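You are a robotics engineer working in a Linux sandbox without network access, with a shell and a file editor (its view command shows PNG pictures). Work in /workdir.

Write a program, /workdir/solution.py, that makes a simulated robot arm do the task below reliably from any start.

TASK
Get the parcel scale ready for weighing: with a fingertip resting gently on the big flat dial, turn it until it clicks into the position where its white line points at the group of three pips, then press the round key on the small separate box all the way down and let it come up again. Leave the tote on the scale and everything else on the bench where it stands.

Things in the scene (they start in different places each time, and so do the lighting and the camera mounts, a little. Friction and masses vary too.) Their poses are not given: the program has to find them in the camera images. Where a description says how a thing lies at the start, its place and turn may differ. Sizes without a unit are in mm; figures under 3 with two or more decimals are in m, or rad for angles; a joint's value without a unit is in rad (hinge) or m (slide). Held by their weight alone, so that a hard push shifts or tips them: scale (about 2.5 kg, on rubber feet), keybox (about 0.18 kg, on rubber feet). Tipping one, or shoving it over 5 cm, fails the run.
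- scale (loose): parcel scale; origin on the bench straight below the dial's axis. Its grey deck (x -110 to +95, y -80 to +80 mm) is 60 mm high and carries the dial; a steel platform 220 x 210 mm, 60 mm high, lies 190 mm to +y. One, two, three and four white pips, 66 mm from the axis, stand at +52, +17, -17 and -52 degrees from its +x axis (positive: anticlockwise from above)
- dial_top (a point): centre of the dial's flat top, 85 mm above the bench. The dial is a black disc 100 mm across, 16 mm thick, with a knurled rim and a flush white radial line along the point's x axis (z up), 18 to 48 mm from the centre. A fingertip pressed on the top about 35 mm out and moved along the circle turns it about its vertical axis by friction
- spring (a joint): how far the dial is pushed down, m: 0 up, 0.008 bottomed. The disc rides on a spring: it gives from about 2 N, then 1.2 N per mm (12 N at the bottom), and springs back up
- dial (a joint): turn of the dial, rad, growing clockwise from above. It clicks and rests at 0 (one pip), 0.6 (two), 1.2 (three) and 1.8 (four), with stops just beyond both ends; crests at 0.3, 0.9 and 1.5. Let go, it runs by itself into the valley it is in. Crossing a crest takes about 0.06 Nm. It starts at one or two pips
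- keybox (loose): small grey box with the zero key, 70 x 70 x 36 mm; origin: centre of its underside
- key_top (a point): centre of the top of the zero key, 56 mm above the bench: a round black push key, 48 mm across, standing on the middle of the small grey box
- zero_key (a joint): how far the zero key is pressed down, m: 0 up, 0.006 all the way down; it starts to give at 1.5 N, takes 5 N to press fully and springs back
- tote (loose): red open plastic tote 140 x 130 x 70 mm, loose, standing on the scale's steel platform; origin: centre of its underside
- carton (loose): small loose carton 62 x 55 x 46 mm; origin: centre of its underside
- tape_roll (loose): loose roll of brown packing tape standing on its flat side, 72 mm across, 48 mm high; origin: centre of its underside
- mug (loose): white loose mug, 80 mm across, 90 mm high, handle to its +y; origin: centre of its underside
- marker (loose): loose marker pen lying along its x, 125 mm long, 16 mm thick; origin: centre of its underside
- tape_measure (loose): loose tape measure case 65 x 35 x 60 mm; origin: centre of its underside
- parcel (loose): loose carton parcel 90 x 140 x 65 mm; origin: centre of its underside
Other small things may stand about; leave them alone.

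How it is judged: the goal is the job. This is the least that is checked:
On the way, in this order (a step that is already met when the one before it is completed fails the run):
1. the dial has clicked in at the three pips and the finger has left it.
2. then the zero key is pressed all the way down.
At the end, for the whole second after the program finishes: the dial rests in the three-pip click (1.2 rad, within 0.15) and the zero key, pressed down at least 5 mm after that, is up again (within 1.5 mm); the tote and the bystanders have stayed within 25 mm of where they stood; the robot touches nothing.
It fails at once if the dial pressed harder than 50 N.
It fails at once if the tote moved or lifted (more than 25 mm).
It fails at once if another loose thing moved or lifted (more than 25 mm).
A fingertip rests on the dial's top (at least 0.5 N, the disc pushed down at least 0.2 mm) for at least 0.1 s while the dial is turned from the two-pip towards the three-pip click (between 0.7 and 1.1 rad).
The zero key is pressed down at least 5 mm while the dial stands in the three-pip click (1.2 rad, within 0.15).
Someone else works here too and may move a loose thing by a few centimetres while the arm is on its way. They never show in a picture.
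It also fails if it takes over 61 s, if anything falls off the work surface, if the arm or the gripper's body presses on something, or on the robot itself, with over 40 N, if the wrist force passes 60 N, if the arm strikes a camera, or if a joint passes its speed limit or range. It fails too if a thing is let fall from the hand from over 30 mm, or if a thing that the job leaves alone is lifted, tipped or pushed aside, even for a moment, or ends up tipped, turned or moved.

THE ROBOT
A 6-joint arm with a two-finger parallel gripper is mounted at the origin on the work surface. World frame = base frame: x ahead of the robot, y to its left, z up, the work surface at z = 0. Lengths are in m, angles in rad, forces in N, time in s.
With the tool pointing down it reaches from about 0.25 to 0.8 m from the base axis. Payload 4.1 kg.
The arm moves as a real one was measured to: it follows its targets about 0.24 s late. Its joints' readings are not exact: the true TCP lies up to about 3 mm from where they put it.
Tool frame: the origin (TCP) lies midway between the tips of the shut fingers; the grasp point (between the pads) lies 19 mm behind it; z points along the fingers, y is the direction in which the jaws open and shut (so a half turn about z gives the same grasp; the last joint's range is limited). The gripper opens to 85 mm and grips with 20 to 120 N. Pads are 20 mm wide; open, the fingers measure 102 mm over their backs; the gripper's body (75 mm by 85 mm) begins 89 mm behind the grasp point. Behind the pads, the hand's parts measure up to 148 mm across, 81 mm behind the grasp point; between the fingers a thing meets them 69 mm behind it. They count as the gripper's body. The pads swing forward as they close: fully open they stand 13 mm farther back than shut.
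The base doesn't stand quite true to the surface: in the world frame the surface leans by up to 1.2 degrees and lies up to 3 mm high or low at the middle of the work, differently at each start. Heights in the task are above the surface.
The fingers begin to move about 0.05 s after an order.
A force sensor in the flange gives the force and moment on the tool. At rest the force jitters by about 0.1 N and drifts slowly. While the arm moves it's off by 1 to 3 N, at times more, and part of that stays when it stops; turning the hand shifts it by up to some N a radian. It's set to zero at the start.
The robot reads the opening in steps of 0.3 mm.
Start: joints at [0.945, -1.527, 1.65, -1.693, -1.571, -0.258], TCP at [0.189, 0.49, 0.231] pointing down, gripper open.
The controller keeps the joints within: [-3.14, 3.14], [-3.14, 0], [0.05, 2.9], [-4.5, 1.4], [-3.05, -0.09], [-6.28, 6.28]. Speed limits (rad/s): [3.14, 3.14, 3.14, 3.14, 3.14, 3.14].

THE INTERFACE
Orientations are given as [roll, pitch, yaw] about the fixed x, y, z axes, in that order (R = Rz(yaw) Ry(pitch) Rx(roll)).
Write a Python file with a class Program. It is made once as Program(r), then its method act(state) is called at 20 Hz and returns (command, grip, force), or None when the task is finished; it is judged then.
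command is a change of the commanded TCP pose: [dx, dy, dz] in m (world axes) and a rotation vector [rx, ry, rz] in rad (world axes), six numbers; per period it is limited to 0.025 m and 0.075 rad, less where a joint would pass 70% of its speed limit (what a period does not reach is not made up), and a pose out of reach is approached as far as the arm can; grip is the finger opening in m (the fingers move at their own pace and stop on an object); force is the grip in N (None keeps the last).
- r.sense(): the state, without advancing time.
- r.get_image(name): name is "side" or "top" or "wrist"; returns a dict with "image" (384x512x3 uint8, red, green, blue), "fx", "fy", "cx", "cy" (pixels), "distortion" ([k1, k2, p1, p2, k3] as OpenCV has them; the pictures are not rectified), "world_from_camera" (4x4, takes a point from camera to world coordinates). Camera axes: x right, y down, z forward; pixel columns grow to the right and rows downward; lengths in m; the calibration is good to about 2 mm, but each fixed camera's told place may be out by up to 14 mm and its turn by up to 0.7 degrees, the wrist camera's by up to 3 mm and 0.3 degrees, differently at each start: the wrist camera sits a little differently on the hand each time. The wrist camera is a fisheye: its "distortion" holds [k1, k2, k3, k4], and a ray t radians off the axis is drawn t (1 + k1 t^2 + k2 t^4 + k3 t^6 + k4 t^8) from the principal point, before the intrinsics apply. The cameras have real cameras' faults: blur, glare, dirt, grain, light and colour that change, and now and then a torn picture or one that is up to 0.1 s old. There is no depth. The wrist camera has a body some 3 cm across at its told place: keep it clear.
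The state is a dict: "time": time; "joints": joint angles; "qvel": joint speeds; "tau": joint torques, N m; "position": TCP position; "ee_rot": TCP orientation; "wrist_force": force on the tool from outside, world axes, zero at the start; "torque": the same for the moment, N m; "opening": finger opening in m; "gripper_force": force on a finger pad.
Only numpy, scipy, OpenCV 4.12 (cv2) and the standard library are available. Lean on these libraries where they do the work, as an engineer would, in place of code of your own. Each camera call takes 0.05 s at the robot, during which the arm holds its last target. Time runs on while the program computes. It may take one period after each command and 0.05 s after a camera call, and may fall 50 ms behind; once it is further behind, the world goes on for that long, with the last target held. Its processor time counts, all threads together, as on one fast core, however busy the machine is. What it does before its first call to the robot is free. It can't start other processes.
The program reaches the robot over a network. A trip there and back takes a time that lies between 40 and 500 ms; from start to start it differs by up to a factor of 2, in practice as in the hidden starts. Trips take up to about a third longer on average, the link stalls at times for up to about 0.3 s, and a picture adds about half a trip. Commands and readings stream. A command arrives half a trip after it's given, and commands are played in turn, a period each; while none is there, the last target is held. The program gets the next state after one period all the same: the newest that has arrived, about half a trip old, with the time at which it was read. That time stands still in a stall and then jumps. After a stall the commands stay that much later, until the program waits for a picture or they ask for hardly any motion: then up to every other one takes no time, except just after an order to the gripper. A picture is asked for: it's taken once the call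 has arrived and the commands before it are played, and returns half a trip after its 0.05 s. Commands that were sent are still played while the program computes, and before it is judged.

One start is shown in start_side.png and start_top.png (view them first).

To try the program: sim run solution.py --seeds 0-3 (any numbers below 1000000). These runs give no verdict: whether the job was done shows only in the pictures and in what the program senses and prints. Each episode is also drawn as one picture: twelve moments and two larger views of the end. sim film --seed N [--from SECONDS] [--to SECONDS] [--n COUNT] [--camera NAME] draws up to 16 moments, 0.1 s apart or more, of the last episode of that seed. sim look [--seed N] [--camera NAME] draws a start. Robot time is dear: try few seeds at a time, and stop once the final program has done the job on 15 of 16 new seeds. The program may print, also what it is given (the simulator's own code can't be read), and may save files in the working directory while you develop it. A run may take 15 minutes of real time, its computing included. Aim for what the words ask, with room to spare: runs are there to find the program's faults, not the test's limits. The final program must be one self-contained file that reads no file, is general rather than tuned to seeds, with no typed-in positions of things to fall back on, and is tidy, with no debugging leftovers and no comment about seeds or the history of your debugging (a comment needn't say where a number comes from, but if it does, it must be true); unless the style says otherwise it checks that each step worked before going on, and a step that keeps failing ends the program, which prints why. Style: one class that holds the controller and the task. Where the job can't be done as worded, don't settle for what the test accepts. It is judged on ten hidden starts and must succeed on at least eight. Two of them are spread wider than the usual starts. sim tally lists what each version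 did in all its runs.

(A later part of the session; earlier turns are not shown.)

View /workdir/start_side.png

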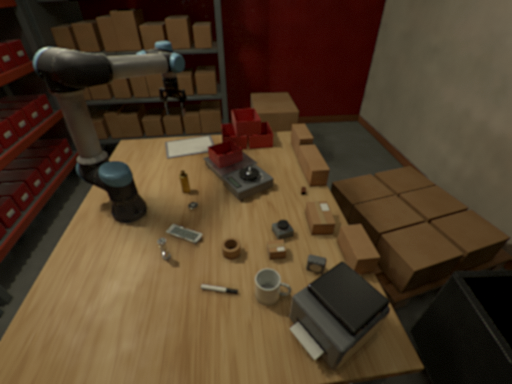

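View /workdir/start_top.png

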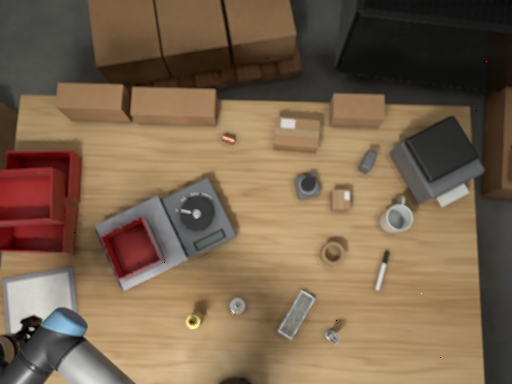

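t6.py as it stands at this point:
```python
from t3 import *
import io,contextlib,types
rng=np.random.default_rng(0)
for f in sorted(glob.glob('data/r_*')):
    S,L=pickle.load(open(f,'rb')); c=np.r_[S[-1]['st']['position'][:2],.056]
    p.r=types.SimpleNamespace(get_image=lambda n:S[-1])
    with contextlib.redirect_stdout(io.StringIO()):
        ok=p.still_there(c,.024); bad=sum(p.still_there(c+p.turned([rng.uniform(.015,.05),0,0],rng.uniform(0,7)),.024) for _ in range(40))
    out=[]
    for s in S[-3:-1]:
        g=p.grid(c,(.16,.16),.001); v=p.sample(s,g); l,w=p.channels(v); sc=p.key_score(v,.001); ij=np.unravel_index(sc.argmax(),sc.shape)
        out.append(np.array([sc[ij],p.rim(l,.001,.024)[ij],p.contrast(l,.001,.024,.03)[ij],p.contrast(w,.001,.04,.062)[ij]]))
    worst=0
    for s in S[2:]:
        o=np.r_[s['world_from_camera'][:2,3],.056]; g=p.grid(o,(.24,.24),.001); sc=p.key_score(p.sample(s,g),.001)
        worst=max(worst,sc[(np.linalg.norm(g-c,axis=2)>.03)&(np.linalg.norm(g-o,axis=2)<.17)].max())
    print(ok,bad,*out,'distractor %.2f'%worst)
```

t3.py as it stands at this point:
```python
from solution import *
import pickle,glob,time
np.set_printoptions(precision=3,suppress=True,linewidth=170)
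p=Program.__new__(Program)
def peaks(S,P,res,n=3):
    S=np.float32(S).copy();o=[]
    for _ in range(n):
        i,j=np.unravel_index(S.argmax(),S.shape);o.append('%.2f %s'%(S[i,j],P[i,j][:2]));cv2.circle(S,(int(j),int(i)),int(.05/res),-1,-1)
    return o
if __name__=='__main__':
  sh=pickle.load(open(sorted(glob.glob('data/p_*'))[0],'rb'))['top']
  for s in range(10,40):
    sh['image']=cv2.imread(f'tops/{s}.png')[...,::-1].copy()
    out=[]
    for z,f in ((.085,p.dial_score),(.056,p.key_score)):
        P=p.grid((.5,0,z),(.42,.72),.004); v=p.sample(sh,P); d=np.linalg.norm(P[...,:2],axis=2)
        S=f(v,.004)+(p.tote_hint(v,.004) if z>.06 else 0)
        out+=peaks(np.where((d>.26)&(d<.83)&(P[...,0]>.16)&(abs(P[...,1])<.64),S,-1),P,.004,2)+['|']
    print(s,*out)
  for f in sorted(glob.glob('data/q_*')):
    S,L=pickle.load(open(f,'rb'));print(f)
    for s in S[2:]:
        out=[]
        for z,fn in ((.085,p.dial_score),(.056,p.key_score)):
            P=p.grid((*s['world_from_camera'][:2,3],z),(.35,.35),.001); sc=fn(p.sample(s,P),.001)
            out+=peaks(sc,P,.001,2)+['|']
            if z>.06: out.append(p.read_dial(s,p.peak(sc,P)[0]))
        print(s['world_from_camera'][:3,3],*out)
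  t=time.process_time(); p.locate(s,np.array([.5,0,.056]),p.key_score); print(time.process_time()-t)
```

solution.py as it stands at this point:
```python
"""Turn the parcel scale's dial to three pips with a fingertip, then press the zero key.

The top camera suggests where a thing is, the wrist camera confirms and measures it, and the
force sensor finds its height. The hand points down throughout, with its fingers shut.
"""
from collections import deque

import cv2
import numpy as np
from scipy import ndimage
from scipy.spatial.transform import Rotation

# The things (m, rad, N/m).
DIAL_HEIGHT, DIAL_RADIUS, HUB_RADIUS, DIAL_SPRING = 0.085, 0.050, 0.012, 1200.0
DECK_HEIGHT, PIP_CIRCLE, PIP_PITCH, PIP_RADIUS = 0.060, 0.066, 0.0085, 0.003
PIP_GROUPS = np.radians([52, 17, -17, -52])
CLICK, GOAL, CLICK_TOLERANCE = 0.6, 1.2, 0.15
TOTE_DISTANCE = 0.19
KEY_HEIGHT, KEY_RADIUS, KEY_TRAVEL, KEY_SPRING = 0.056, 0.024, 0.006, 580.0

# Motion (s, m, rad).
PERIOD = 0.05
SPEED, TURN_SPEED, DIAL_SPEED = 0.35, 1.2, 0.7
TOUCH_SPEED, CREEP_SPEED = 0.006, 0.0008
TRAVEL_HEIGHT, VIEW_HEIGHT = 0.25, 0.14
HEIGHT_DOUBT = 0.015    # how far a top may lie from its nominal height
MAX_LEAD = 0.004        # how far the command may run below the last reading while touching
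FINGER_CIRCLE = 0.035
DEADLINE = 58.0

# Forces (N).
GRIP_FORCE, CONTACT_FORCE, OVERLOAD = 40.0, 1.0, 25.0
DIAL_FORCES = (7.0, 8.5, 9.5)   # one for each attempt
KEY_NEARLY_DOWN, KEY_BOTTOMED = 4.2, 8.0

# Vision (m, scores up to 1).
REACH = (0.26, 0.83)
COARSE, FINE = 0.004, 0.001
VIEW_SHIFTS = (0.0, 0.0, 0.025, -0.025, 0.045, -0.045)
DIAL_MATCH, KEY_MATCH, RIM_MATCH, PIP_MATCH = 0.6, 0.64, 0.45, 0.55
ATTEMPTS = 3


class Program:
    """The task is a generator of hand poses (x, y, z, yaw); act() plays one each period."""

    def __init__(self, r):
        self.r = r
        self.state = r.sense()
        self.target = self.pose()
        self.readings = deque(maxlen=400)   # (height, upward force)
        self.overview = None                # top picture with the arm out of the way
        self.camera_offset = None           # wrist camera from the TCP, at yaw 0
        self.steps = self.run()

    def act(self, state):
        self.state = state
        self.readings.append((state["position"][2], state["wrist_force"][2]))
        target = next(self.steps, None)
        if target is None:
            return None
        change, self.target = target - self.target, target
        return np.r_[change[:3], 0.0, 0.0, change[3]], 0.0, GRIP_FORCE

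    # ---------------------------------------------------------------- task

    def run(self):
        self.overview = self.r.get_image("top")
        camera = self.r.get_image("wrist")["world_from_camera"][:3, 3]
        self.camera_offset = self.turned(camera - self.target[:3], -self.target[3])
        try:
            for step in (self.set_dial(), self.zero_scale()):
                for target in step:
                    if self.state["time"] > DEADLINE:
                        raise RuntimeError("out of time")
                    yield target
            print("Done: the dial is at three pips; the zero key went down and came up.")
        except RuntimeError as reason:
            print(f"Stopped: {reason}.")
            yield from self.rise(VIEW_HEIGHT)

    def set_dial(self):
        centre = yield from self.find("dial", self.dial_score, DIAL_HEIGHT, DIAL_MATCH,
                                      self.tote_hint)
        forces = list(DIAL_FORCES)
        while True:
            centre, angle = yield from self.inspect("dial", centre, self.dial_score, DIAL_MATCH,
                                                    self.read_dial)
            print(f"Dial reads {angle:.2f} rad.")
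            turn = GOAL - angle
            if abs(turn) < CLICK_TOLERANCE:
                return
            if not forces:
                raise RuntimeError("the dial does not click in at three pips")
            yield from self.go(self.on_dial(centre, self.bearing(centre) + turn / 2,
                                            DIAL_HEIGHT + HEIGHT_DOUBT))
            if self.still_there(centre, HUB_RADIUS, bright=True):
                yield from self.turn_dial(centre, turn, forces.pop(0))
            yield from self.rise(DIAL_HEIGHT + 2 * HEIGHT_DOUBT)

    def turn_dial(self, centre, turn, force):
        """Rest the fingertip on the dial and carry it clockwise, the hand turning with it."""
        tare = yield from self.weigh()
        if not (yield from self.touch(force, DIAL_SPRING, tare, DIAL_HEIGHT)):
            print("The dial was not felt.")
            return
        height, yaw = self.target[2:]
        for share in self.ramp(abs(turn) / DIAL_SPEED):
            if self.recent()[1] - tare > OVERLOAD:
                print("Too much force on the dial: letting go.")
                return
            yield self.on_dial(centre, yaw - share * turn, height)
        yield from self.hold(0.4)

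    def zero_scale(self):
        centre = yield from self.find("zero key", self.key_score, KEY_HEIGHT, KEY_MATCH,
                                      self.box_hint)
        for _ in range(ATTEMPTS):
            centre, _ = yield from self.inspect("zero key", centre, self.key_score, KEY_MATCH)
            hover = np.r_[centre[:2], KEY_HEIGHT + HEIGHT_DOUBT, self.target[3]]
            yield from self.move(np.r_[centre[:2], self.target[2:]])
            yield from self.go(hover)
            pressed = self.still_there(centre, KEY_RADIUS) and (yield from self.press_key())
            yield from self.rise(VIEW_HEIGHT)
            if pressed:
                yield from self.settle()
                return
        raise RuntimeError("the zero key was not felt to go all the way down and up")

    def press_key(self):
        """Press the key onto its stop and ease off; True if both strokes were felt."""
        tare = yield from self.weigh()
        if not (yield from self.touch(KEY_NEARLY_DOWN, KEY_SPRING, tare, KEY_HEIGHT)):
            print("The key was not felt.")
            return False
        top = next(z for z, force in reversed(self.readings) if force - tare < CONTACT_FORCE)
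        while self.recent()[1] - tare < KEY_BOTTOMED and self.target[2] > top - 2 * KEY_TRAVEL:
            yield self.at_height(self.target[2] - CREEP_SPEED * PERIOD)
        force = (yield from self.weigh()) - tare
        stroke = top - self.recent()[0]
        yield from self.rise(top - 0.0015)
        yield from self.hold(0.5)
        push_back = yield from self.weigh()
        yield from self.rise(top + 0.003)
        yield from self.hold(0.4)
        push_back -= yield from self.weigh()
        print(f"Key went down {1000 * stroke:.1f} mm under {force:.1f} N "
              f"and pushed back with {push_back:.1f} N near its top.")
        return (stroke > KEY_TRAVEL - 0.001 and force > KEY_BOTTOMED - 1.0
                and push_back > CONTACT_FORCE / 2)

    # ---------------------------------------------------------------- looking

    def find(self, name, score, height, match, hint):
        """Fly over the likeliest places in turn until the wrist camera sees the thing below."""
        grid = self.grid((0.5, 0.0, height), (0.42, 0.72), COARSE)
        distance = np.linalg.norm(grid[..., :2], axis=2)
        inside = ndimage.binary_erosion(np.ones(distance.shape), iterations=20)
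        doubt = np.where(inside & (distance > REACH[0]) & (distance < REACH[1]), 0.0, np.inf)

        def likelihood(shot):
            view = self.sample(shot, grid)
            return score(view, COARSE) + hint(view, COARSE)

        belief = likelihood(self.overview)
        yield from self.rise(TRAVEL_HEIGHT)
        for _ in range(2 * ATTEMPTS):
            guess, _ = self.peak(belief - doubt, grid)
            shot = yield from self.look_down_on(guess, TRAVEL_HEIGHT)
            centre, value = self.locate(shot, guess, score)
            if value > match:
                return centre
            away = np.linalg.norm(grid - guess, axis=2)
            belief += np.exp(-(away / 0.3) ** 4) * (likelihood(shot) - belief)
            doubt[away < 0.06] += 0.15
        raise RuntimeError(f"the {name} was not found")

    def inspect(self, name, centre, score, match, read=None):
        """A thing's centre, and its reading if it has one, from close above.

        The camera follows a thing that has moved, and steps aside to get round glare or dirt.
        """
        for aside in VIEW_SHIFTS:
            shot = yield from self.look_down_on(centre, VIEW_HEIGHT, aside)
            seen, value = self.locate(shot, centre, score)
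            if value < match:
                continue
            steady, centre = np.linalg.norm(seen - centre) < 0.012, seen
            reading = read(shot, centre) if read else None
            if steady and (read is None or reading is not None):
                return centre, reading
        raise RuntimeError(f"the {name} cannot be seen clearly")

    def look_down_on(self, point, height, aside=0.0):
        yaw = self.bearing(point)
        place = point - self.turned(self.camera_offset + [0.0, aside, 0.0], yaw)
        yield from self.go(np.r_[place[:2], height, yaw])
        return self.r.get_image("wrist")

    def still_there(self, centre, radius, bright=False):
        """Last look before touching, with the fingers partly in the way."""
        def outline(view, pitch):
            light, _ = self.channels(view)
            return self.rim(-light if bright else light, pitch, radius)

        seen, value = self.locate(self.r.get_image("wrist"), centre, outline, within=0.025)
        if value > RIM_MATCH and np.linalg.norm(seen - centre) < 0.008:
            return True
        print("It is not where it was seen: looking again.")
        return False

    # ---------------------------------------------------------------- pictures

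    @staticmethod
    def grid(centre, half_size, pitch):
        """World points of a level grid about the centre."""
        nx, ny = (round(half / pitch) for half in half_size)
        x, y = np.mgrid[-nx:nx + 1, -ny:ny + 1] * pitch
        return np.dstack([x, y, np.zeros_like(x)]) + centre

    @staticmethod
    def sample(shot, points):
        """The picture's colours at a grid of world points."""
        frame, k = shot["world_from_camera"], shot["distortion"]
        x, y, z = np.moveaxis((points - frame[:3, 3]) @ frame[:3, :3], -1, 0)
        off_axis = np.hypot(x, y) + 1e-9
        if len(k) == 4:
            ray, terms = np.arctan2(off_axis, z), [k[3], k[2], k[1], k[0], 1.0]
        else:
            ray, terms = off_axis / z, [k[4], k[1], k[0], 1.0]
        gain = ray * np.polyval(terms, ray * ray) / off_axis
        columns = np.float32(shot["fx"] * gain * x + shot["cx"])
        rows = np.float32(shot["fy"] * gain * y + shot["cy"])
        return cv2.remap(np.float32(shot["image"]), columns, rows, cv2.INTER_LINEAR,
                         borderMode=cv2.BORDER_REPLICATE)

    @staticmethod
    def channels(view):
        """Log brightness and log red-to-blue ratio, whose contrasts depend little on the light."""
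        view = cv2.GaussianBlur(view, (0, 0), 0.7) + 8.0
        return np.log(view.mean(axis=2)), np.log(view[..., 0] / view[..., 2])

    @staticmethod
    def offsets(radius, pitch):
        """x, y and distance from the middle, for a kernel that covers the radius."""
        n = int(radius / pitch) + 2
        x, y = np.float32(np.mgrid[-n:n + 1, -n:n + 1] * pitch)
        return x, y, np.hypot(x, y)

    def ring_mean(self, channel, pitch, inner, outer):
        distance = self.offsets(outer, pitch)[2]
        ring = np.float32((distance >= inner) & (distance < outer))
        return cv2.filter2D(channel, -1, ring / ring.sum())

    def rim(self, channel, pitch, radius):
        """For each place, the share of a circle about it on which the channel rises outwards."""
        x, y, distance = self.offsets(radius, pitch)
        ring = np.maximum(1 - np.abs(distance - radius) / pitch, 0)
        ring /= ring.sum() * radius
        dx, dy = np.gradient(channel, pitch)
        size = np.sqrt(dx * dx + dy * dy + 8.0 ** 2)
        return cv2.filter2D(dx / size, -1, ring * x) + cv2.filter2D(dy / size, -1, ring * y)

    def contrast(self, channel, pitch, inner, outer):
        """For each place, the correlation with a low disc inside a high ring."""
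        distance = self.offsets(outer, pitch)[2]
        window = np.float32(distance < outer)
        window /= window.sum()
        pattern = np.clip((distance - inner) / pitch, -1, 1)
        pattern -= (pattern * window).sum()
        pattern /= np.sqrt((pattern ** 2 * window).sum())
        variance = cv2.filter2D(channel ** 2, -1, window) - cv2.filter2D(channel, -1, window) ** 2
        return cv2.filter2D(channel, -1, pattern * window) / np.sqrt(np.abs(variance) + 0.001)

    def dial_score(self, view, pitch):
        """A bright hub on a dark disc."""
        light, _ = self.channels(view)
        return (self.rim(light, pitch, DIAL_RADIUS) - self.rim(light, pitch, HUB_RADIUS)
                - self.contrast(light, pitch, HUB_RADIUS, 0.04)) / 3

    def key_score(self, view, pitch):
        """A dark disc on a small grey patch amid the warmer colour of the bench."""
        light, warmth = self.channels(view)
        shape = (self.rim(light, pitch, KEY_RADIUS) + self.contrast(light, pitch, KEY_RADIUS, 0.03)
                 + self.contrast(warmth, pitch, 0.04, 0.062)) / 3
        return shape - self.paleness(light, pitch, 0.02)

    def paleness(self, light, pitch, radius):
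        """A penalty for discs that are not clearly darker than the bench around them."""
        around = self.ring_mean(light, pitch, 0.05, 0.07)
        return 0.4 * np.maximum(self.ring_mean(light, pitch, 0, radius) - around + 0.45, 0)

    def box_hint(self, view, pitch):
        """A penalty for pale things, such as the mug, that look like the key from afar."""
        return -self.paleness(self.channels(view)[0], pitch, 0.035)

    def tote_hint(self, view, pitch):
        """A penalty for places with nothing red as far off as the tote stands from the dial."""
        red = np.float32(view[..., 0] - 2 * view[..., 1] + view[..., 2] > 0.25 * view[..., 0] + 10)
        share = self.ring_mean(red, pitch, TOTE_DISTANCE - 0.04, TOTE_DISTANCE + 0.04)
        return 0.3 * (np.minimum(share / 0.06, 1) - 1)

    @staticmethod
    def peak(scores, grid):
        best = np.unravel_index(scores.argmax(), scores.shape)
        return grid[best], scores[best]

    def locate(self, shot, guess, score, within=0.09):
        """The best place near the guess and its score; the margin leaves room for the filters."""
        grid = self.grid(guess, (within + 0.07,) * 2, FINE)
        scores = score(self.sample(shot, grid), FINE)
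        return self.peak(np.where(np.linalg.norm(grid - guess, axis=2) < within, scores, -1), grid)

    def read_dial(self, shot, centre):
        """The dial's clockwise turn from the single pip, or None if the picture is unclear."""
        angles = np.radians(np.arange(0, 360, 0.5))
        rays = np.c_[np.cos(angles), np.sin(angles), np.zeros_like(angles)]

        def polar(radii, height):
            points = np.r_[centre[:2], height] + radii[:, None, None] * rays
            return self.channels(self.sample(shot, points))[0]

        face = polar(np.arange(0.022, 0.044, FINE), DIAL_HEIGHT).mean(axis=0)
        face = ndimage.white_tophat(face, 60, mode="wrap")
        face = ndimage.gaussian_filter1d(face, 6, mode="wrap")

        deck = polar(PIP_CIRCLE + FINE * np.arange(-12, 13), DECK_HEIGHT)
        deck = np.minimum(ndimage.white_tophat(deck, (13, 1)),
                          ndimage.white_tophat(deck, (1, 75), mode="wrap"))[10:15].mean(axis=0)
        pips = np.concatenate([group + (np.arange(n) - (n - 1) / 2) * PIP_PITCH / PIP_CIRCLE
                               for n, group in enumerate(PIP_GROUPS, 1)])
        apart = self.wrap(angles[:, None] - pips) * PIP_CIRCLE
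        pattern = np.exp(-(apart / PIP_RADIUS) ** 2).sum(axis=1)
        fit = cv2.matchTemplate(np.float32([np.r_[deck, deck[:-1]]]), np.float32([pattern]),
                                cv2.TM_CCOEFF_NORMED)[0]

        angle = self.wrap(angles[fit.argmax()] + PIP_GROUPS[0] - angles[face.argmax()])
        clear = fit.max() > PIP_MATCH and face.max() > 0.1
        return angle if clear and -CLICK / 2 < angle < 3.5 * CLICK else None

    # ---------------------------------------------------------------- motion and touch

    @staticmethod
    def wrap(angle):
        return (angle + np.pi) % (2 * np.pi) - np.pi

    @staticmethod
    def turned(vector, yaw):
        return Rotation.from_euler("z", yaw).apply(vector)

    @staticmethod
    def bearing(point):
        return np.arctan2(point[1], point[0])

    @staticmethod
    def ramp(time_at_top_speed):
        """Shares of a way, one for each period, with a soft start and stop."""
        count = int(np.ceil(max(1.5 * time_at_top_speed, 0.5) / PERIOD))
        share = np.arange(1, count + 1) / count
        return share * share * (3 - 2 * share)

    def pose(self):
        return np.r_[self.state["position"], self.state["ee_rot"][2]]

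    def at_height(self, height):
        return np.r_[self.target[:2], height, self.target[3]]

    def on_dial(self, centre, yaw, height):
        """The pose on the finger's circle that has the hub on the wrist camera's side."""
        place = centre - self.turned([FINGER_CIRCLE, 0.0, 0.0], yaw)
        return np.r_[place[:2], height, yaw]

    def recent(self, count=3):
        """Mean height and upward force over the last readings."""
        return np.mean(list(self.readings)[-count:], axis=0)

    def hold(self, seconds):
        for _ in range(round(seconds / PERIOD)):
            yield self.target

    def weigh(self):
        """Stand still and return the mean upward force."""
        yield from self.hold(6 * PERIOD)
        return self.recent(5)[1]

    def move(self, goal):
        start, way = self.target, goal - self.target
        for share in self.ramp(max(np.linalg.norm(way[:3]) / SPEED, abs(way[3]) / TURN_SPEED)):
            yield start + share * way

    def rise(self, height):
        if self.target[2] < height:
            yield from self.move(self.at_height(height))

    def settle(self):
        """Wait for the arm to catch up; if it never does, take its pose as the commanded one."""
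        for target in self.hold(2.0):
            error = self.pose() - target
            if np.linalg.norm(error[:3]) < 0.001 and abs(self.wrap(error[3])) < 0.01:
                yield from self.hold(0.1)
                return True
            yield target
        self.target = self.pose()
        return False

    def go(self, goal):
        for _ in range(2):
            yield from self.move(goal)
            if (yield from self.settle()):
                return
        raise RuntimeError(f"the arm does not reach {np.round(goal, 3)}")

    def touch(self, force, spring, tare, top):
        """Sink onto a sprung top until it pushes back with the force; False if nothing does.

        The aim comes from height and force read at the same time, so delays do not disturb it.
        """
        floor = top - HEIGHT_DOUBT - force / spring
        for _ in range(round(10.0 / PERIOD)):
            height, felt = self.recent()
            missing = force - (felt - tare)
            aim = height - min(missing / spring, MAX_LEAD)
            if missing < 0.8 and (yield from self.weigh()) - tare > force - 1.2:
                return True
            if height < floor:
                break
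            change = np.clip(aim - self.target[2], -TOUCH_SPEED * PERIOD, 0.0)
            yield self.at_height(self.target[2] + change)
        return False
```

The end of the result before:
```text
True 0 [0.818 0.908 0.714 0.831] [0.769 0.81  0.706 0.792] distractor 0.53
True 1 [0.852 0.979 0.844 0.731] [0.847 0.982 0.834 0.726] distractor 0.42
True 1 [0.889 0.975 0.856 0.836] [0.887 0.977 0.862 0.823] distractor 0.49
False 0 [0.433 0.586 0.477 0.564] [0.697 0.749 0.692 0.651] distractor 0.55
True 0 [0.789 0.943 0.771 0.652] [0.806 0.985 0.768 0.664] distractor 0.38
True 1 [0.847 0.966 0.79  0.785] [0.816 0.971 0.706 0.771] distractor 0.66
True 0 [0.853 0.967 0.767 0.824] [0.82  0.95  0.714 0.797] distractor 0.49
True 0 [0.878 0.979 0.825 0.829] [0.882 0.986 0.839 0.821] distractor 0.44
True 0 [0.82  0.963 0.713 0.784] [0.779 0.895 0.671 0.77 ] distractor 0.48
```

```bash
cd /workdir; cat > t7.py <<'E'
from t3 import *
R=[]
for f in sorted(glob.glob('data/r_*')):
    S,L=pickle.load(open(f,'rb')); c=np.r_[S[-1]['st']['position'][:2],.056]
    print(*[np.array([p.locate(s,c,lambda v,q:p.rim(p.channels(v)[0],q,r),.008)[1] for r in np.arange(.020,.0265,.001)]) for s in S[-2:]])
    best=(0,)
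    for s in S[2:]:
        o=np.r_[s['world_from_camera'][:2,3],.056]; g=p.grid(o,(.24,.24),.001); sc=p.key_score(p.sample(s,g),.001)
        q,v=p.peak(np.where((np.linalg.norm(g-c,axis=2)>.03)&(np.linalg.norm(g-o,axis=2)<.17),sc,-1),g)
        if v>best[0]: best=(v,q,s)
    R.append(p.sample(best[2],p.grid(best[1],(.06,.06),.0006))[::-1,::-1,::-1])
cv2.imwrite('m.png',np.uint8(np.hstack(R)))
E
python3 t7.py
```

View /workdir/m.png

```text
[0.689 0.978 0.993 0.988 0.827 0.505 0.371] [0.658 0.75  0.79  0.812 0.806 0.751 0.632]
[0.54  0.951 0.991 0.992 0.982 0.6   0.421] [0.688 0.691 0.742 0.76  0.761 0.67  0.544]
[0.46  0.839 0.983 0.989 0.977 0.581 0.533] [0.595 0.658 0.679 0.753 0.756 0.647 0.549]
[0.89  0.988 0.991 0.983 0.749 0.718 0.662] [0.531 0.615 0.735 0.719 0.484 0.525 0.509]
[0.426 0.839 0.988 0.991 0.985 0.729 0.488] [0.649 0.671 0.707 0.761 0.807 0.792 0.669]
[0.649 0.885 0.971 0.979 0.971 0.808 0.726] [0.598 0.576 0.677 0.744 0.761 0.745 0.611]
[0.628 0.951 0.987 0.985 0.953 0.653 0.577] [0.643 0.599 0.691 0.755 0.754 0.706 0.651]
[0.534 0.945 0.992 0.994 0.986 0.669 0.476] [0.691 0.674 0.729 0.798 0.802 0.709 0.61 ]
[0.724 0.972 0.989 0.987 0.895 0.574 0.444] [0.59  0.631 0.699 0.721 0.692 0.507 0.527]
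```

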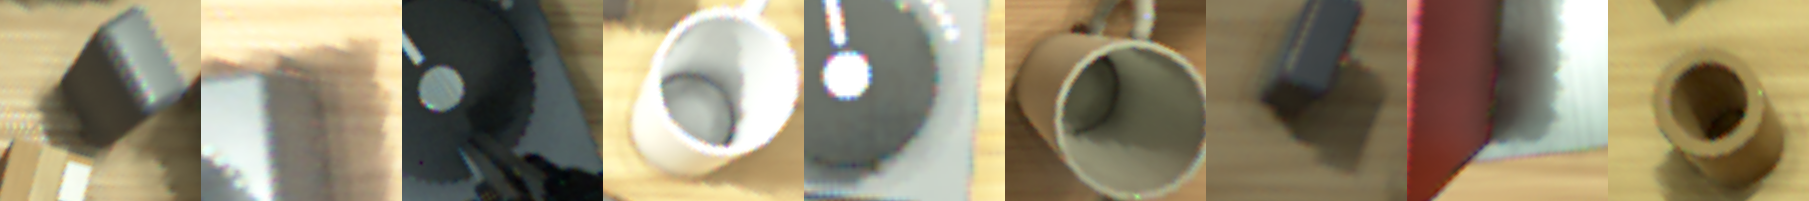

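```bash
cd /workdir; python3 - <<'E'
s=open('solution.py').read()
def rep(a,b):
    global s
    assert s.count(a)==1,a
    s=s.replace(a,b)
rep('KEY_HEIGHT, KEY_RADIUS, KEY_TRAVEL, KEY_SPRING = 0.056, 0.024, 0.006, 580.0\n','KEY_HEIGHT, KEY_TRAVEL, KEY_SPRING = 0.056, 0.006, 580.0\nKEY_RADIUS = 0.0225     # of its dark face as it shows in pictures\n')
rep('''        shape = (self.rim(light, pitch, KEY_RADIUS) + self.contrast(light, pitch, KEY_RADIUS, 0.03)
                 + self.contrast(warmth, pitch, 0.04, 0.062)) / 3
''','''        shape = (2 * self.rim(light, pitch, KEY_RADIUS)
                 + self.contrast(light, pitch, KEY_RADIUS, 0.03)
                 + self.contrast(warmth, pitch, 0.04, 0.062)) / 4
''')
rep('0.6, 0.64, 0.45, 0.55','0.6, 0.72, 0.5, 0.55')
open('solution.py','w').write(s)
E
sed -i 's/\.024/.0225/g' t6.py; python3 t6.py; sed -i 's/if z>.06 else 0/if z>.06 else p.box_hint(v,.004)/' t3.py; python3 t3.py | cut -d'|' -f2 | awk '{$1=$1};1' | paste - -
```

```text
True 0 [0.891 0.976 0.782 0.831] [0.89  0.992 0.783 0.792] distractor 0.58
True 1 [0.908 0.993 0.914 0.731] [0.902 0.992 0.901 0.722] distractor 0.48
True 0 [0.934 0.989 0.924 0.834] [0.929 0.988 0.918 0.823] distractor 0.58
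True 0 [0.553 0.721 0.462 0.555] [0.857 0.989 0.801 0.651] distractor 0.66
True 0 [0.868 0.99  0.84  0.652] [0.867 0.991 0.827 0.657] distractor 0.44
True 1 [0.894 0.984 0.823 0.784] [0.871 0.979 0.761 0.767] distractor 0.71
True 0 [0.903 0.987 0.814 0.824] [0.887 0.987 0.776 0.797] distractor 0.57
True 0 [0.924 0.99  0.893 0.825] [0.926 0.994 0.899 0.818] distractor 0.53
True 0 [0.89  0.986 0.808 0.779] [0.878 0.987 0.773 0.764] distractor 0.62
0.79 [ 0.448 -0.34 ] 0.58 [0.34 0.26]	0.72 [ 0.56 -0.128] 0.50 [ 0.544 -0.484]
0.83 [ 0.468 -0.236] 0.56 [ 0.668 -0.22 ]	0.91 [ 0.54 -0.184] 0.60 [ 0.388 -0.232]
0.79 [ 0.468 -0.148] 0.60 [ 0.696 -0.304]	0.82 [ 0.4 -0.16] 0.60 [ 0.56 -0.244]
0.82 [ 0.396 -0.224] 0.60 [ 0.664 -0.324]	0.92 [ 0.652 -0.2 ] 0.56 [0.184 0.5 ]
0.82 [ 0.464 -0.368] 0.55 [0.336 0.232]	0.79 [ 0.52 -0.196] 0.59 [0.304 0.26 ]
0.90 [ 0.604 -0.34 ] 0.67 [ 0.516 -0.468]	0.92 [ 0.468 -0.328] 0.51 [ 0.54 -0.216]
0.92 [ 0.572 -0.216] 0.58 [0.172 0.492]	0.74 [ 0.652 -0.176] 0.55 [ 0.396 -0.256]
0.93 [ 0.472 -0.352] 0.58 [0.196 0.5 ]	0.82 [ 0.512 -0.336] 0.70 [ 0.592 -0.248]
0.92 [ 0.66 -0.132] 0.55 [0.324 0.24 ]	0.84 [ 0.548 -0.208] 0.56 [ 0.584 -0.42 ]
0.82 [ 0.452 -0.312] 0.71 [ 0.604 -0.212]	0.91 [ 0.408 -0.276] 0.57 [0.3 0.22]
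0.84 [ 0.448 -0.324] 0.57 [0.288 0.248]	0.88 [ 0.504 -0.168] 0.63 [ 0.512 -0.412]
0.90 [ 0.544 -0.324] 0.55 [ 0.42 -0.368]	0.88 [ 0.332 -0.312] 0.64 [0.328 0.244]
0.90 [ 0.32 -0.364] 0.70 [ 0.38 -0.564]	0.85 [ 0.532 -0.208] 0.62 [0.296 0.236]
0.77 [ 0.628 -0.208] 0.61 [ 0.644 -0.348]	0.90 [ 0.584 -0.304] 0.55 [ 0.544 -0.46 ]
0.92 [ 0.312 -0.352] 0.60 [ 0.668 -0.296]	0.64 [ 0.724 -0.352] 0.64 [ 0.512 -0.424]
data/q_1799188656291.pkl	0.5934119456780724 0.86 [ 0.565 -0.125] 0.57 [ 0.284 -0.03 ]
0.5934119456780724 0.79 [ 0.564 -0.123] 0.52 [ 0.268 -0.216]	0.5934119456780724 0.79 [ 0.567 -0.123] 0.56 [0.306 0.174]
0.5846852994181013 0.72 [ 0.566 -0.122] 0.66 [ 0.347 -0.179]	0.5759586531581284 0.66 [ 0.567 -0.12 ] 0.61 [ 0.374 -0.148]
0.5410520681182422 0.87 [ 0.569 -0.134] 0.68 [ 0.309 -0.023]	0.5585053606381862 0.88 [ 0.568 -0.131] 0.62 [0.355 0.173]
data/q_1799188683447.pkl	None 0.84 [ 0.552 -0.256] 0.62 [ 0.752 -0.384]
None 0.68 [ 0.526 -0.612] 0.66 [ 0.449 -0.441]	None 0.67 [ 0.508 -0.442] 0.66 [ 0.588 -0.609]
None 0.61 [ 0.668 -0.21 ] 0.59 [ 0.61 -0.581]	None 0.60 [ 0.669 -0.211] 0.55 [ 0.619 -0.608]
0.5846852994181004 0.86 [ 0.542 -0.251] 0.61 [ 0.656 -0.203]	None 0.63 [ 0.019 -0.288] 0.62 [ 0.05 -0.213]
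data/q_1799188708734.pkl	0.6370451769779315 0.77 [ 0.646 -0.187] 0.65 [ 0.39 -0.28]
0.6283185307179586 0.66 [ 0.391 -0.279] 0.63 [ 0.321 -0.2 ]	0.6370451769779315 0.65 [ 0.382 -0.198] 0.64 [ 0.647 -0.186]
0.6370451769779315 0.62 [ 0.401 -0.171] 0.59 [ 0.645 -0.18 ]	0.6108652381980164 0.60 [ 0.645 -0.178] 0.56 [0.366 0.199]
0.5759586531581284 0.75 [ 0.648 -0.188] 0.60 [ 0.304 -0.018]	0.506145483078356 0.85 [ 0.649 -0.187] 0.65 [ 0.397 -0.424]
data/q_1799188733658.pkl	0.6283185307179586 0.59 [ 0.394 -0.166] 0.53 [ 0.621 -0.178]
0.6283185307179586 0.57 [ 0.153 -0.165] 0.54 [ 0.396 -0.162]	0.6021385919380435 0.54 [ 0.406 -0.152] 0.51 [ 0.619 -0.146]
0.6021385919380435 0.61 [ 0.414 -0.203] 0.57 [0.237 0.243]	0.5846852994181004 0.59 [ 0.2 -0.004] 0.58 [ 0.414 -0.203]
0.5061454830783556 0.85 [ 0.414 -0.223] 0.62 [ 0.647 -0.237]	0.6370451769779306 0.88 [ 0.414 -0.223] 0.65 [ 0.645 -0.239]
0.06651379999999918
```

```bash
cd /workdir; sed -i 's/0.6, 0.72, 0.5, 0.55/0.6, 0.77, 0.5, 0.55/; s/the zero key was not felt to go all the way down and up/no full stroke of the zero key could be made/' solution.py
cat solution.py wrap.txt > dev.py; cat dev.py > fault.py; cat >> fault.py <<'E'
Dev=Program
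class Program(Dev):
    n=0; seen=set()
    def find(s,*a):
        c=yield from super().find(*a); return c+[.03,-.03,0]
    def inspect(s,name,*a):
        c,r=yield from super().inspect(name,*a)
        if name not in s.seen: s.seen.add(name); c=c+[-.015,.02,0]
        return c,r
    def turn_dial(s,c,t,f):
        s.n+=1
        yield from super().turn_dial(c,t*(.4 if s.n==1 else 1),f)
E
sim run dev.py --seeds 24; sim run dev.py --seeds 39; sim run fault.py --seeds 6
```

```text
seed 24: ran (35.36 s, 0.22 s of it while the program computed)
  peaks (forces smoothed over 0.04 s; joint_speed as a share of its limit): {'wrist_N': 11.89, 'joint_speed': 0.38}
  printed:
      t=0.7 peak 211 [0.488 0.144] 0.78
      t=3.3 peak 321 [0.498 0.134] 0.84
      t=4.6 peak 321 [0.499 0.134] 0.81
    Dial reads 0.04 rad.
      t=6.0 peak 191 [0.497 0.136] 1.00
      t=15.1 peak 321 [0.499 0.134] 0.84
    Dial reads 1.20 rad.
      t=15.8 peak 211 [ 0.484 -0.336] 0.92
      t=18.2 peak 321 [ 0.501 -0.351] 0.86
      t=19.6 peak 321 [ 0.501 -0.352] 0.87
      t=21.5 peak 191 [ 0.504 -0.352] 0.74
    Key went down 6.3 mm under 10.3 N and pushed back with 1.8 N near its top.
    Done: the dial is at three pips; the zero key went down and came up.
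seed 24 drawn, picture: /workdir/pics/film_16_24.png
1 run
seed 39: ran (35.83 s, 0.29 s of it while the program computed)
  peaks (forces smoothed over 0.04 s; joint_speed as a share of its limit): {'wrist_N': 11.43, 'joint_speed': 0.27}
  printed:
      t=0.8 peak 211 [0.544 0.004] 0.72
      t=3.9 peak 321 [0.545 0.01 ] 0.86
      t=5.3 peak 321 [0.546 0.01 ] 0.86
    Dial reads 0.65 rad.
      t=6.6 peak 191 [0.546 0.008] 1.00
      t=14.5 peak 321 [0.545 0.01 ] 0.85
    Dial reads 1.25 rad.
      t=15.3 peak 211 [ 0.528 -0.46 ] 0.64
      t=17.8 peak 321 [ 0.535 -0.455] 0.55
      t=17.8 peak 211 [ 0.544 -0.26 ] 0.79
      t=19.8 peak 321 [ 0.544 -0.253] 0.89
      t=21.2 peak 321 [ 0.544 -0.253] 0.89
      t=23.1 peak 191 [ 0.547 -0.253] 0.80
    Key went down 6.5 mm under 10.0 N and pushed back with 1.9 N near its top.
    Done: the dial is at three pips; the zero key went down and came up.
seed 39 drawn, picture: /workdir/pics/film_17_39.png
1 run
seed 6: ran (53.9 s, 0.51 s of it while the program computed)
  peaks (forces smoothed over 0.04 s; joint_speed as a share of its limit): {'wrist_N': 12.13, 'joint_speed': 0.32}
  printed:
      t=0.8 peak 211 [0.64  0.092] 0.89
      t=4.0 peak 321 [0.642 0.096] 0.85
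      t=5.3 peak 321 [0.642 0.096] 0.78
      t=6.5 peak 321 [0.643 0.095] 0.83
    Dial reads -0.02 rad.
      t=8.1 peak 191 [0.642 0.095] 1.00
    It is not where it was seen: looking again.
      t=10.1 peak 321 [0.642 0.096] 0.85
      t=11.4 peak 321 [0.642 0.096] 0.81
    Dial reads 0.01 rad.
      t=12.8 peak 191 [0.642 0.095] 1.00
      t=20.1 peak 321 [0.642 0.096] 0.82
    Dial reads 0.62 rad.
      t=21.6 peak 191 [0.642 0.096] 1.00
      t=29.3 peak 321 [0.643 0.095] 0.83
    Dial reads 1.20 rad.
      t=30.1 peak 211 [ 0.6   -0.304] 0.84
      t=32.3 peak 321 [ 0.596 -0.299] 0.82
      t=33.7 peak 321 [ 0.596 -0.299] 0.85
      t=35.0 peak 321 [ 0.596 -0.299] 0.86
      t=36.9 peak 191 [ 0.595 -0.299] 0.85
    It is not where it was seen: looking again.
      t=38.7 peak 321 [ 0.596 -0.299] 0.90
      t=39.9 peak 321 [ 0.596 -0.299] 0.88
      t=41.8 peak 191 [ 0.596 -0.299] 0.74
    Key went down 6.5 mm under 10.0 N and pushed back with 2.0 N near its top.
    Done: the dial is at three pips; the zero key went down and came up.
seed 6 drawn, picture: /workdir/pics/film_18_6.png
1 run
```

```bash
cd /workdir; awk 'length>100' solution.py; sim run solution.py --seeds 1000-1003 | grep -v drawn; sim run solution.py --seeds 1004-1007 | grep -v drawn
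```

```text
seed 1000: ran (32.55 s)
  peaks (forces smoothed over 0.04 s; joint_speed as a share of its limit): {'wrist_N': 11.0, 'joint_speed': 0.26}
  printed:
    Dial reads 0.62 rad.
    Dial reads 1.19 rad.
    Key went down 6.6 mm under 9.5 N and pushed back with 1.7 N near its top.
    Done: the dial is at three pips; the zero key went down and came up.
seed 1001: ran (34.29 s)
  peaks (forces smoothed over 0.04 s; joint_speed as a share of its limit): {'wrist_N': 11.75, 'joint_speed': 0.4}
  printed:
    Dial reads 0.01 rad.
    Dial reads 1.23 rad.
    Key went down 6.3 mm under 10.1 N and pushed back with 2.1 N near its top.
    Done: the dial is at three pips; the zero key went down and came up.
seed 1002: ran (30.98 s)
  peaks (forces smoothed over 0.04 s; joint_speed as a share of its limit): {'wrist_N': 12.25, 'joint_speed': 0.29}
  printed:
    Dial reads 0.61 rad.
    Dial reads 1.20 rad.
    Key went down 6.5 mm under 10.3 N and pushed back with 2.1 N near its top.
    Done: the dial is at three pips; the zero key went down and came up.
seed 1003: ran (33.16 s)
  peaks (forces smoothed over 0.04 s; joint_speed as a share of its limit): {'wrist_N': 11.97, 'joint_speed': 0.37}
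  printed:
    Dial reads 0.05 rad.
    Dial reads 1.19 rad.
    Key went down 6.2 mm under 9.7 N and pushed back with 2.5 N near its top.
    Done: the dial is at three pips; the zero key went down and came up.
4 run
seed 1004: ran (32.77 s)
  peaks (forces smoothed over 0.04 s; joint_speed as a share of its limit): {'wrist_N': 11.51, 'joint_speed': 0.29}
  printed:
    Dial reads 0.60 rad.
    Dial reads 1.21 rad.
    Key went down 6.5 mm under 9.9 N and pushed back with 2.0 N near its top.
    Done: the dial is at three pips; the zero key went down and came up.
seed 1005: ran (32.32 s)
  peaks (forces smoothed over 0.04 s; joint_speed as a share of its limit): {'wrist_N': 11.23, 'joint_speed': 0.27}
  printed:
    Dial reads 0.64 rad.
    Dial reads 1.20 rad.
    Key went down 6.3 mm under 9.9 N and pushed back with 2.1 N near its top.
    Done: the dial is at three pips; the zero key went down and came up.
seed 1006: ran (34.54 s)
  peaks (forces smoothed over 0.04 s; joint_speed as a share of its limit): {'wrist_N': 12.58, 'joint_speed': 0.37}
  printed:
    Dial reads -0.03 rad.
    Dial reads 1.21 rad.
    Key went down 5.5 mm under 10.6 N and pushed back with 2.6 N near its top.
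    Done: the dial is at three pips; the zero key went down and came up.
seed 1007: ran (33.46 s)
  peaks (forces smoothed over 0.04 s; joint_speed as a share of its limit): {'wrist_N': 12.23, 'joint_speed': 0.3}
  printed:
    Dial reads 0.59 rad.
    Dial reads 1.19 rad.
    Key went down 6.3 mm under 10.7 N and pushed back with 2.2 N near its top.
    Done: the dial is at three pips; the zero key went down and came up.
4 run
```

```bash
cd /workdir; sim run solution.py --seeds 1008-1011 | grep -v drawn; sim run solution.py --seeds 1012-1015 | grep -v drawn; sim tally; python3 -c "
import cv2,glob,numpy as np
im=[cv2.imread(glob.glob(f'pics/film_*_{s}.png')[0])[780:1100,670:1130] for s in range(1000,1016)]
cv2.imwrite('m.png',np.vstack([np.hstack(im[i:i+4]) for i in range(0,16,4)]))"
```

View /workdir/m.png

```text
seed 1008: ran (33.05 s)
  peaks (forces smoothed over 0.04 s; joint_speed as a share of its limit): {'wrist_N': 11.38, 'joint_speed': 0.39}
  printed:
    Dial reads 0.03 rad.
    Dial reads 1.24 rad.
    Key went down 6.4 mm under 9.7 N and pushed back with 1.8 N near its top.
    Done: the dial is at three pips; the zero key went down and came up.
seed 1009: ran (34.04 s)
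  peaks (forces smoothed over 0.04 s; joint_speed as a share of its limit): {'wrist_N': 11.94, 'joint_speed': 0.3}
  printed:
    Dial reads 0.58 rad.
    Dial reads 1.20 rad.
    Key went down 6.4 mm under 10.1 N and pushed back with 2.0 N near its top.
    Done: the dial is at three pips; the zero key went down and came up.
seed 1010: ran (33.13 s)
  peaks (forces smoothed over 0.04 s; joint_speed as a share of its limit): {'wrist_N': 11.89, 'joint_speed': 0.37}
  printed:
    Dial reads -0.01 rad.
    Dial reads 1.21 rad.
    Key went down 6.3 mm under 10.2 N and pushed back with 2.0 N near its top.
    Done: the dial is at three pips; the zero key went down and came up.
seed 1011: ran (32.58 s)
  peaks (forces smoothed over 0.04 s; joint_speed as a share of its limit): {'wrist_N': 11.85, 'joint_speed': 0.27}
  printed:
    Dial reads 0.63 rad.
    Dial reads 1.23 rad.
    Key went down 6.3 mm under 10.0 N and pushed back with 1.7 N near its top.
    Done: the dial is at three pips; the zero key went down and came up.
4 run
seed 1012: ran (33.38 s, 0.05 s of it while the program computed)
  peaks (forces smoothed over 0.04 s; joint_speed as a share of its limit): {'wrist_N': 11.82, 'joint_speed': 0.42}
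  printed:
    Dial reads 0.00 rad.
    Dial reads 1.23 rad.
    Key went down 6.6 mm under 10.4 N and pushed back with 1.9 N near its top.
    Done: the dial is at three pips; the zero key went down and came up.
seed 1013: ran (34.05 s)
  peaks (forces smoothed over 0.04 s; joint_speed as a share of its limit): {'wrist_N': 11.97, 'joint_speed': 0.39}
  printed:
    Dial reads 0.03 rad.
    Dial reads 1.19 rad.
    Key went down 6.4 mm under 9.7 N and pushed back with 2.0 N near its top.
    Done: the dial is at three pips; the zero key went down and came up.
seed 1014: ran (33.12 s)
  peaks (forces smoothed over 0.04 s; joint_speed as a share of its limit): {'wrist_N': 11.94, 'joint_speed': 0.27}
  printed:
    Dial reads 0.63 rad.
    Dial reads 1.22 rad.
    Key went down 6.4 mm under 10.3 N and pushed back with 1.9 N near its top.
    Done: the dial is at three pips; the zero key went down and came up.
seed 1015: ran (31.63 s)
  peaks (forces smoothed over 0.04 s; joint_speed as a share of its limit): {'wrist_N': 11.62, 'joint_speed': 0.31}
  printed:
    Dial reads 0.60 rad.
    Dial reads 1.23 rad.
    Key went down 6.4 mm under 10.2 N and pushed back with 1.8 N near its top.
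    Done: the dial is at three pips; the zero key went down and came up.
4 run
version 1, probe.py: 2 runs, on seeds 0-1; peak wrist force 0 N, highest fall 0 mm, largest shift of a thing to be left alone 0 mm
version 2, probe.py: 4 runs, on seeds 11,16,23,39; peak wrist force 9 N, highest fall 0 mm, largest shift of a thing to be left alone 0 mm
version 3, dev.py: 3 runs, on seeds 0-1,39; peak wrist force 14 N, highest fall 0 mm, largest shift of a thing to be left alone 0 mm
version 4, dev.py: 6 runs, on seeds 13,22-25,34; peak wrist force 12 N, highest fall 0 mm, largest shift of a thing to be left alone 0 mm
version 5, dev.py: 2 runs, on seeds 24,39; peak wrist force 12 N, highest fall 0 mm, largest shift of a thing to be left alone 0 mm
version 6, fault.py: 1 runs, on seeds 6; peak wrist force 12 N, highest fall 0 mm, largest shift of a thing to be left alone 0 mm
version 7, solution.py as it stands: 16 runs, on seeds 1000-1015; peak wrist force 13 N, highest fall 0 mm, largest shift of a thing to be left alone 0 mm
```

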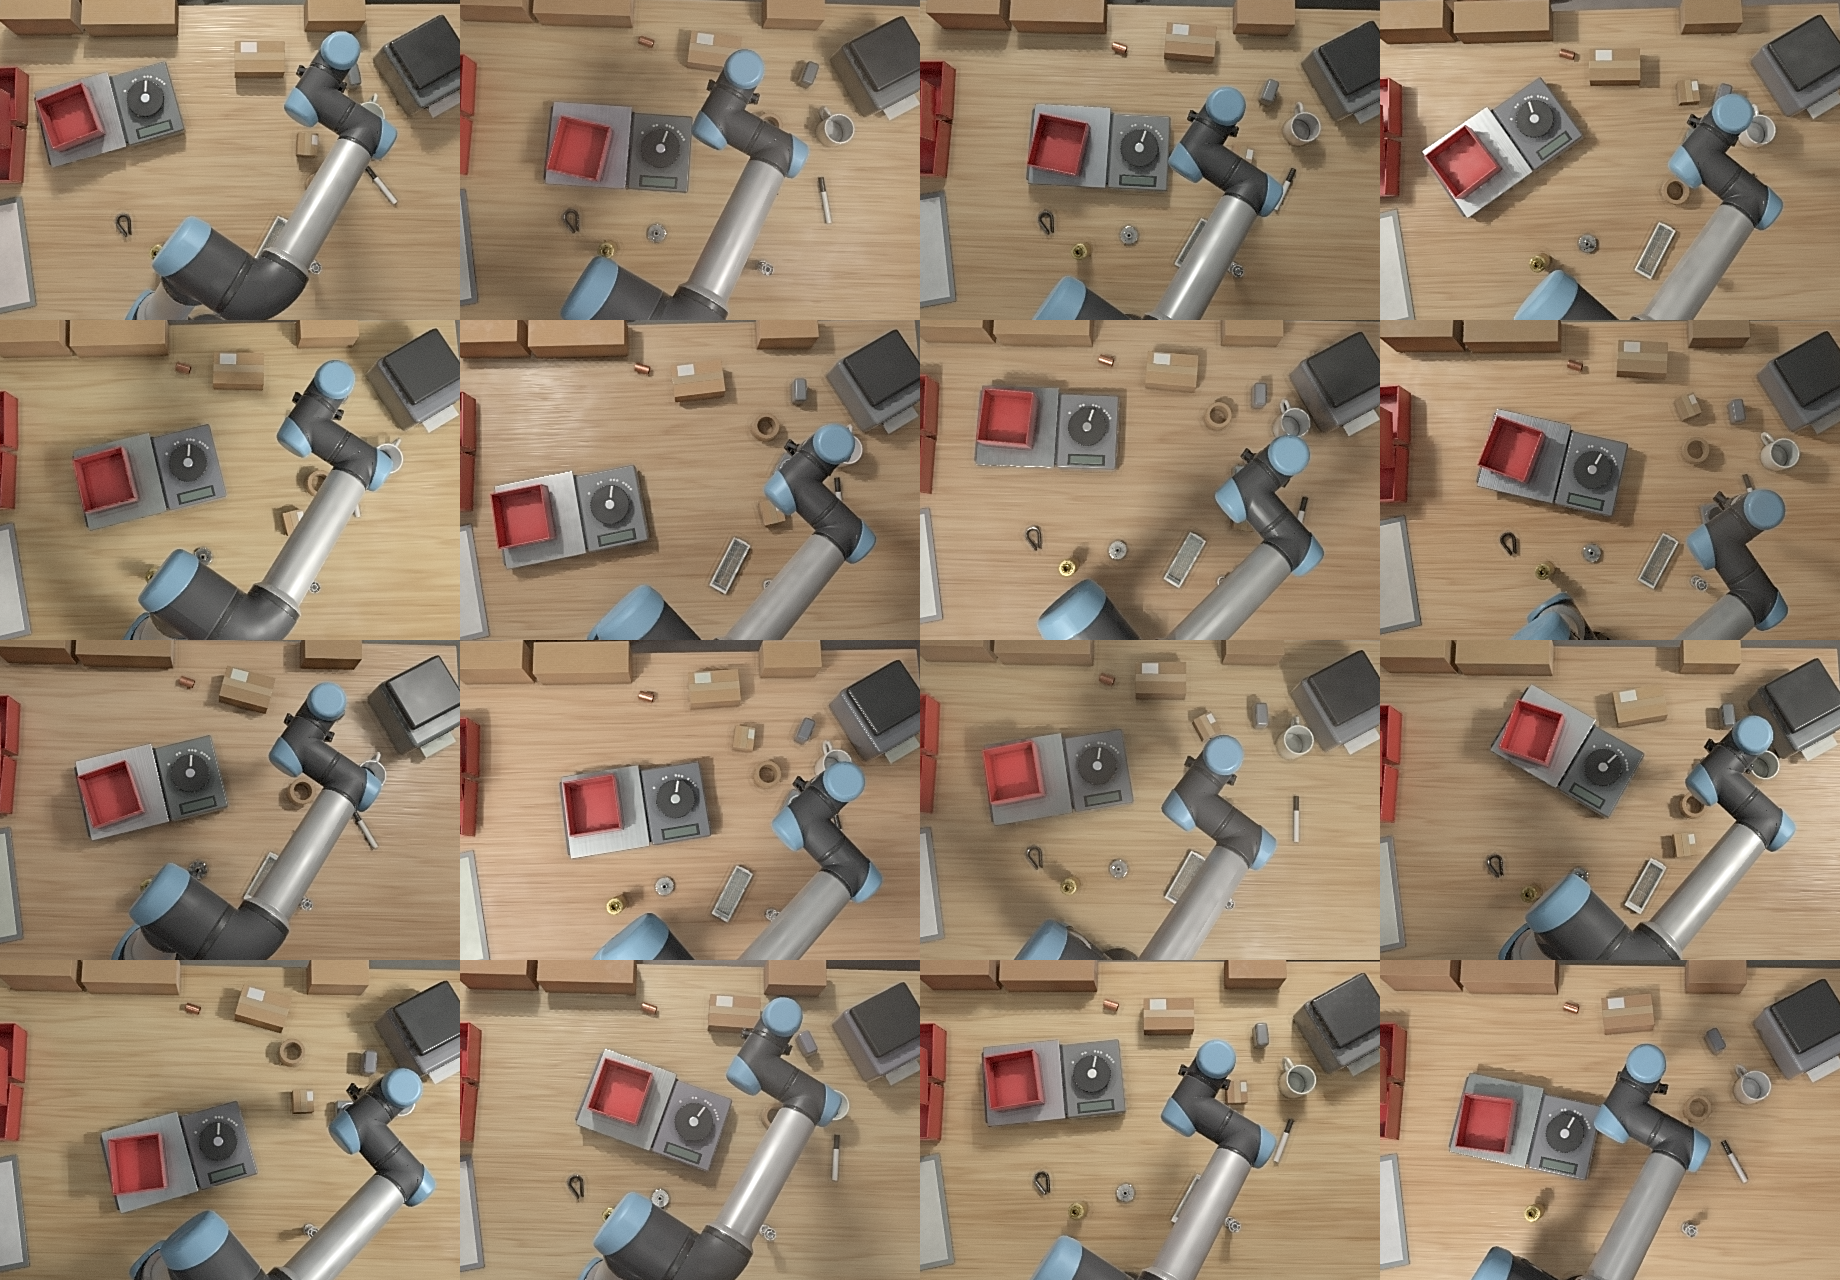

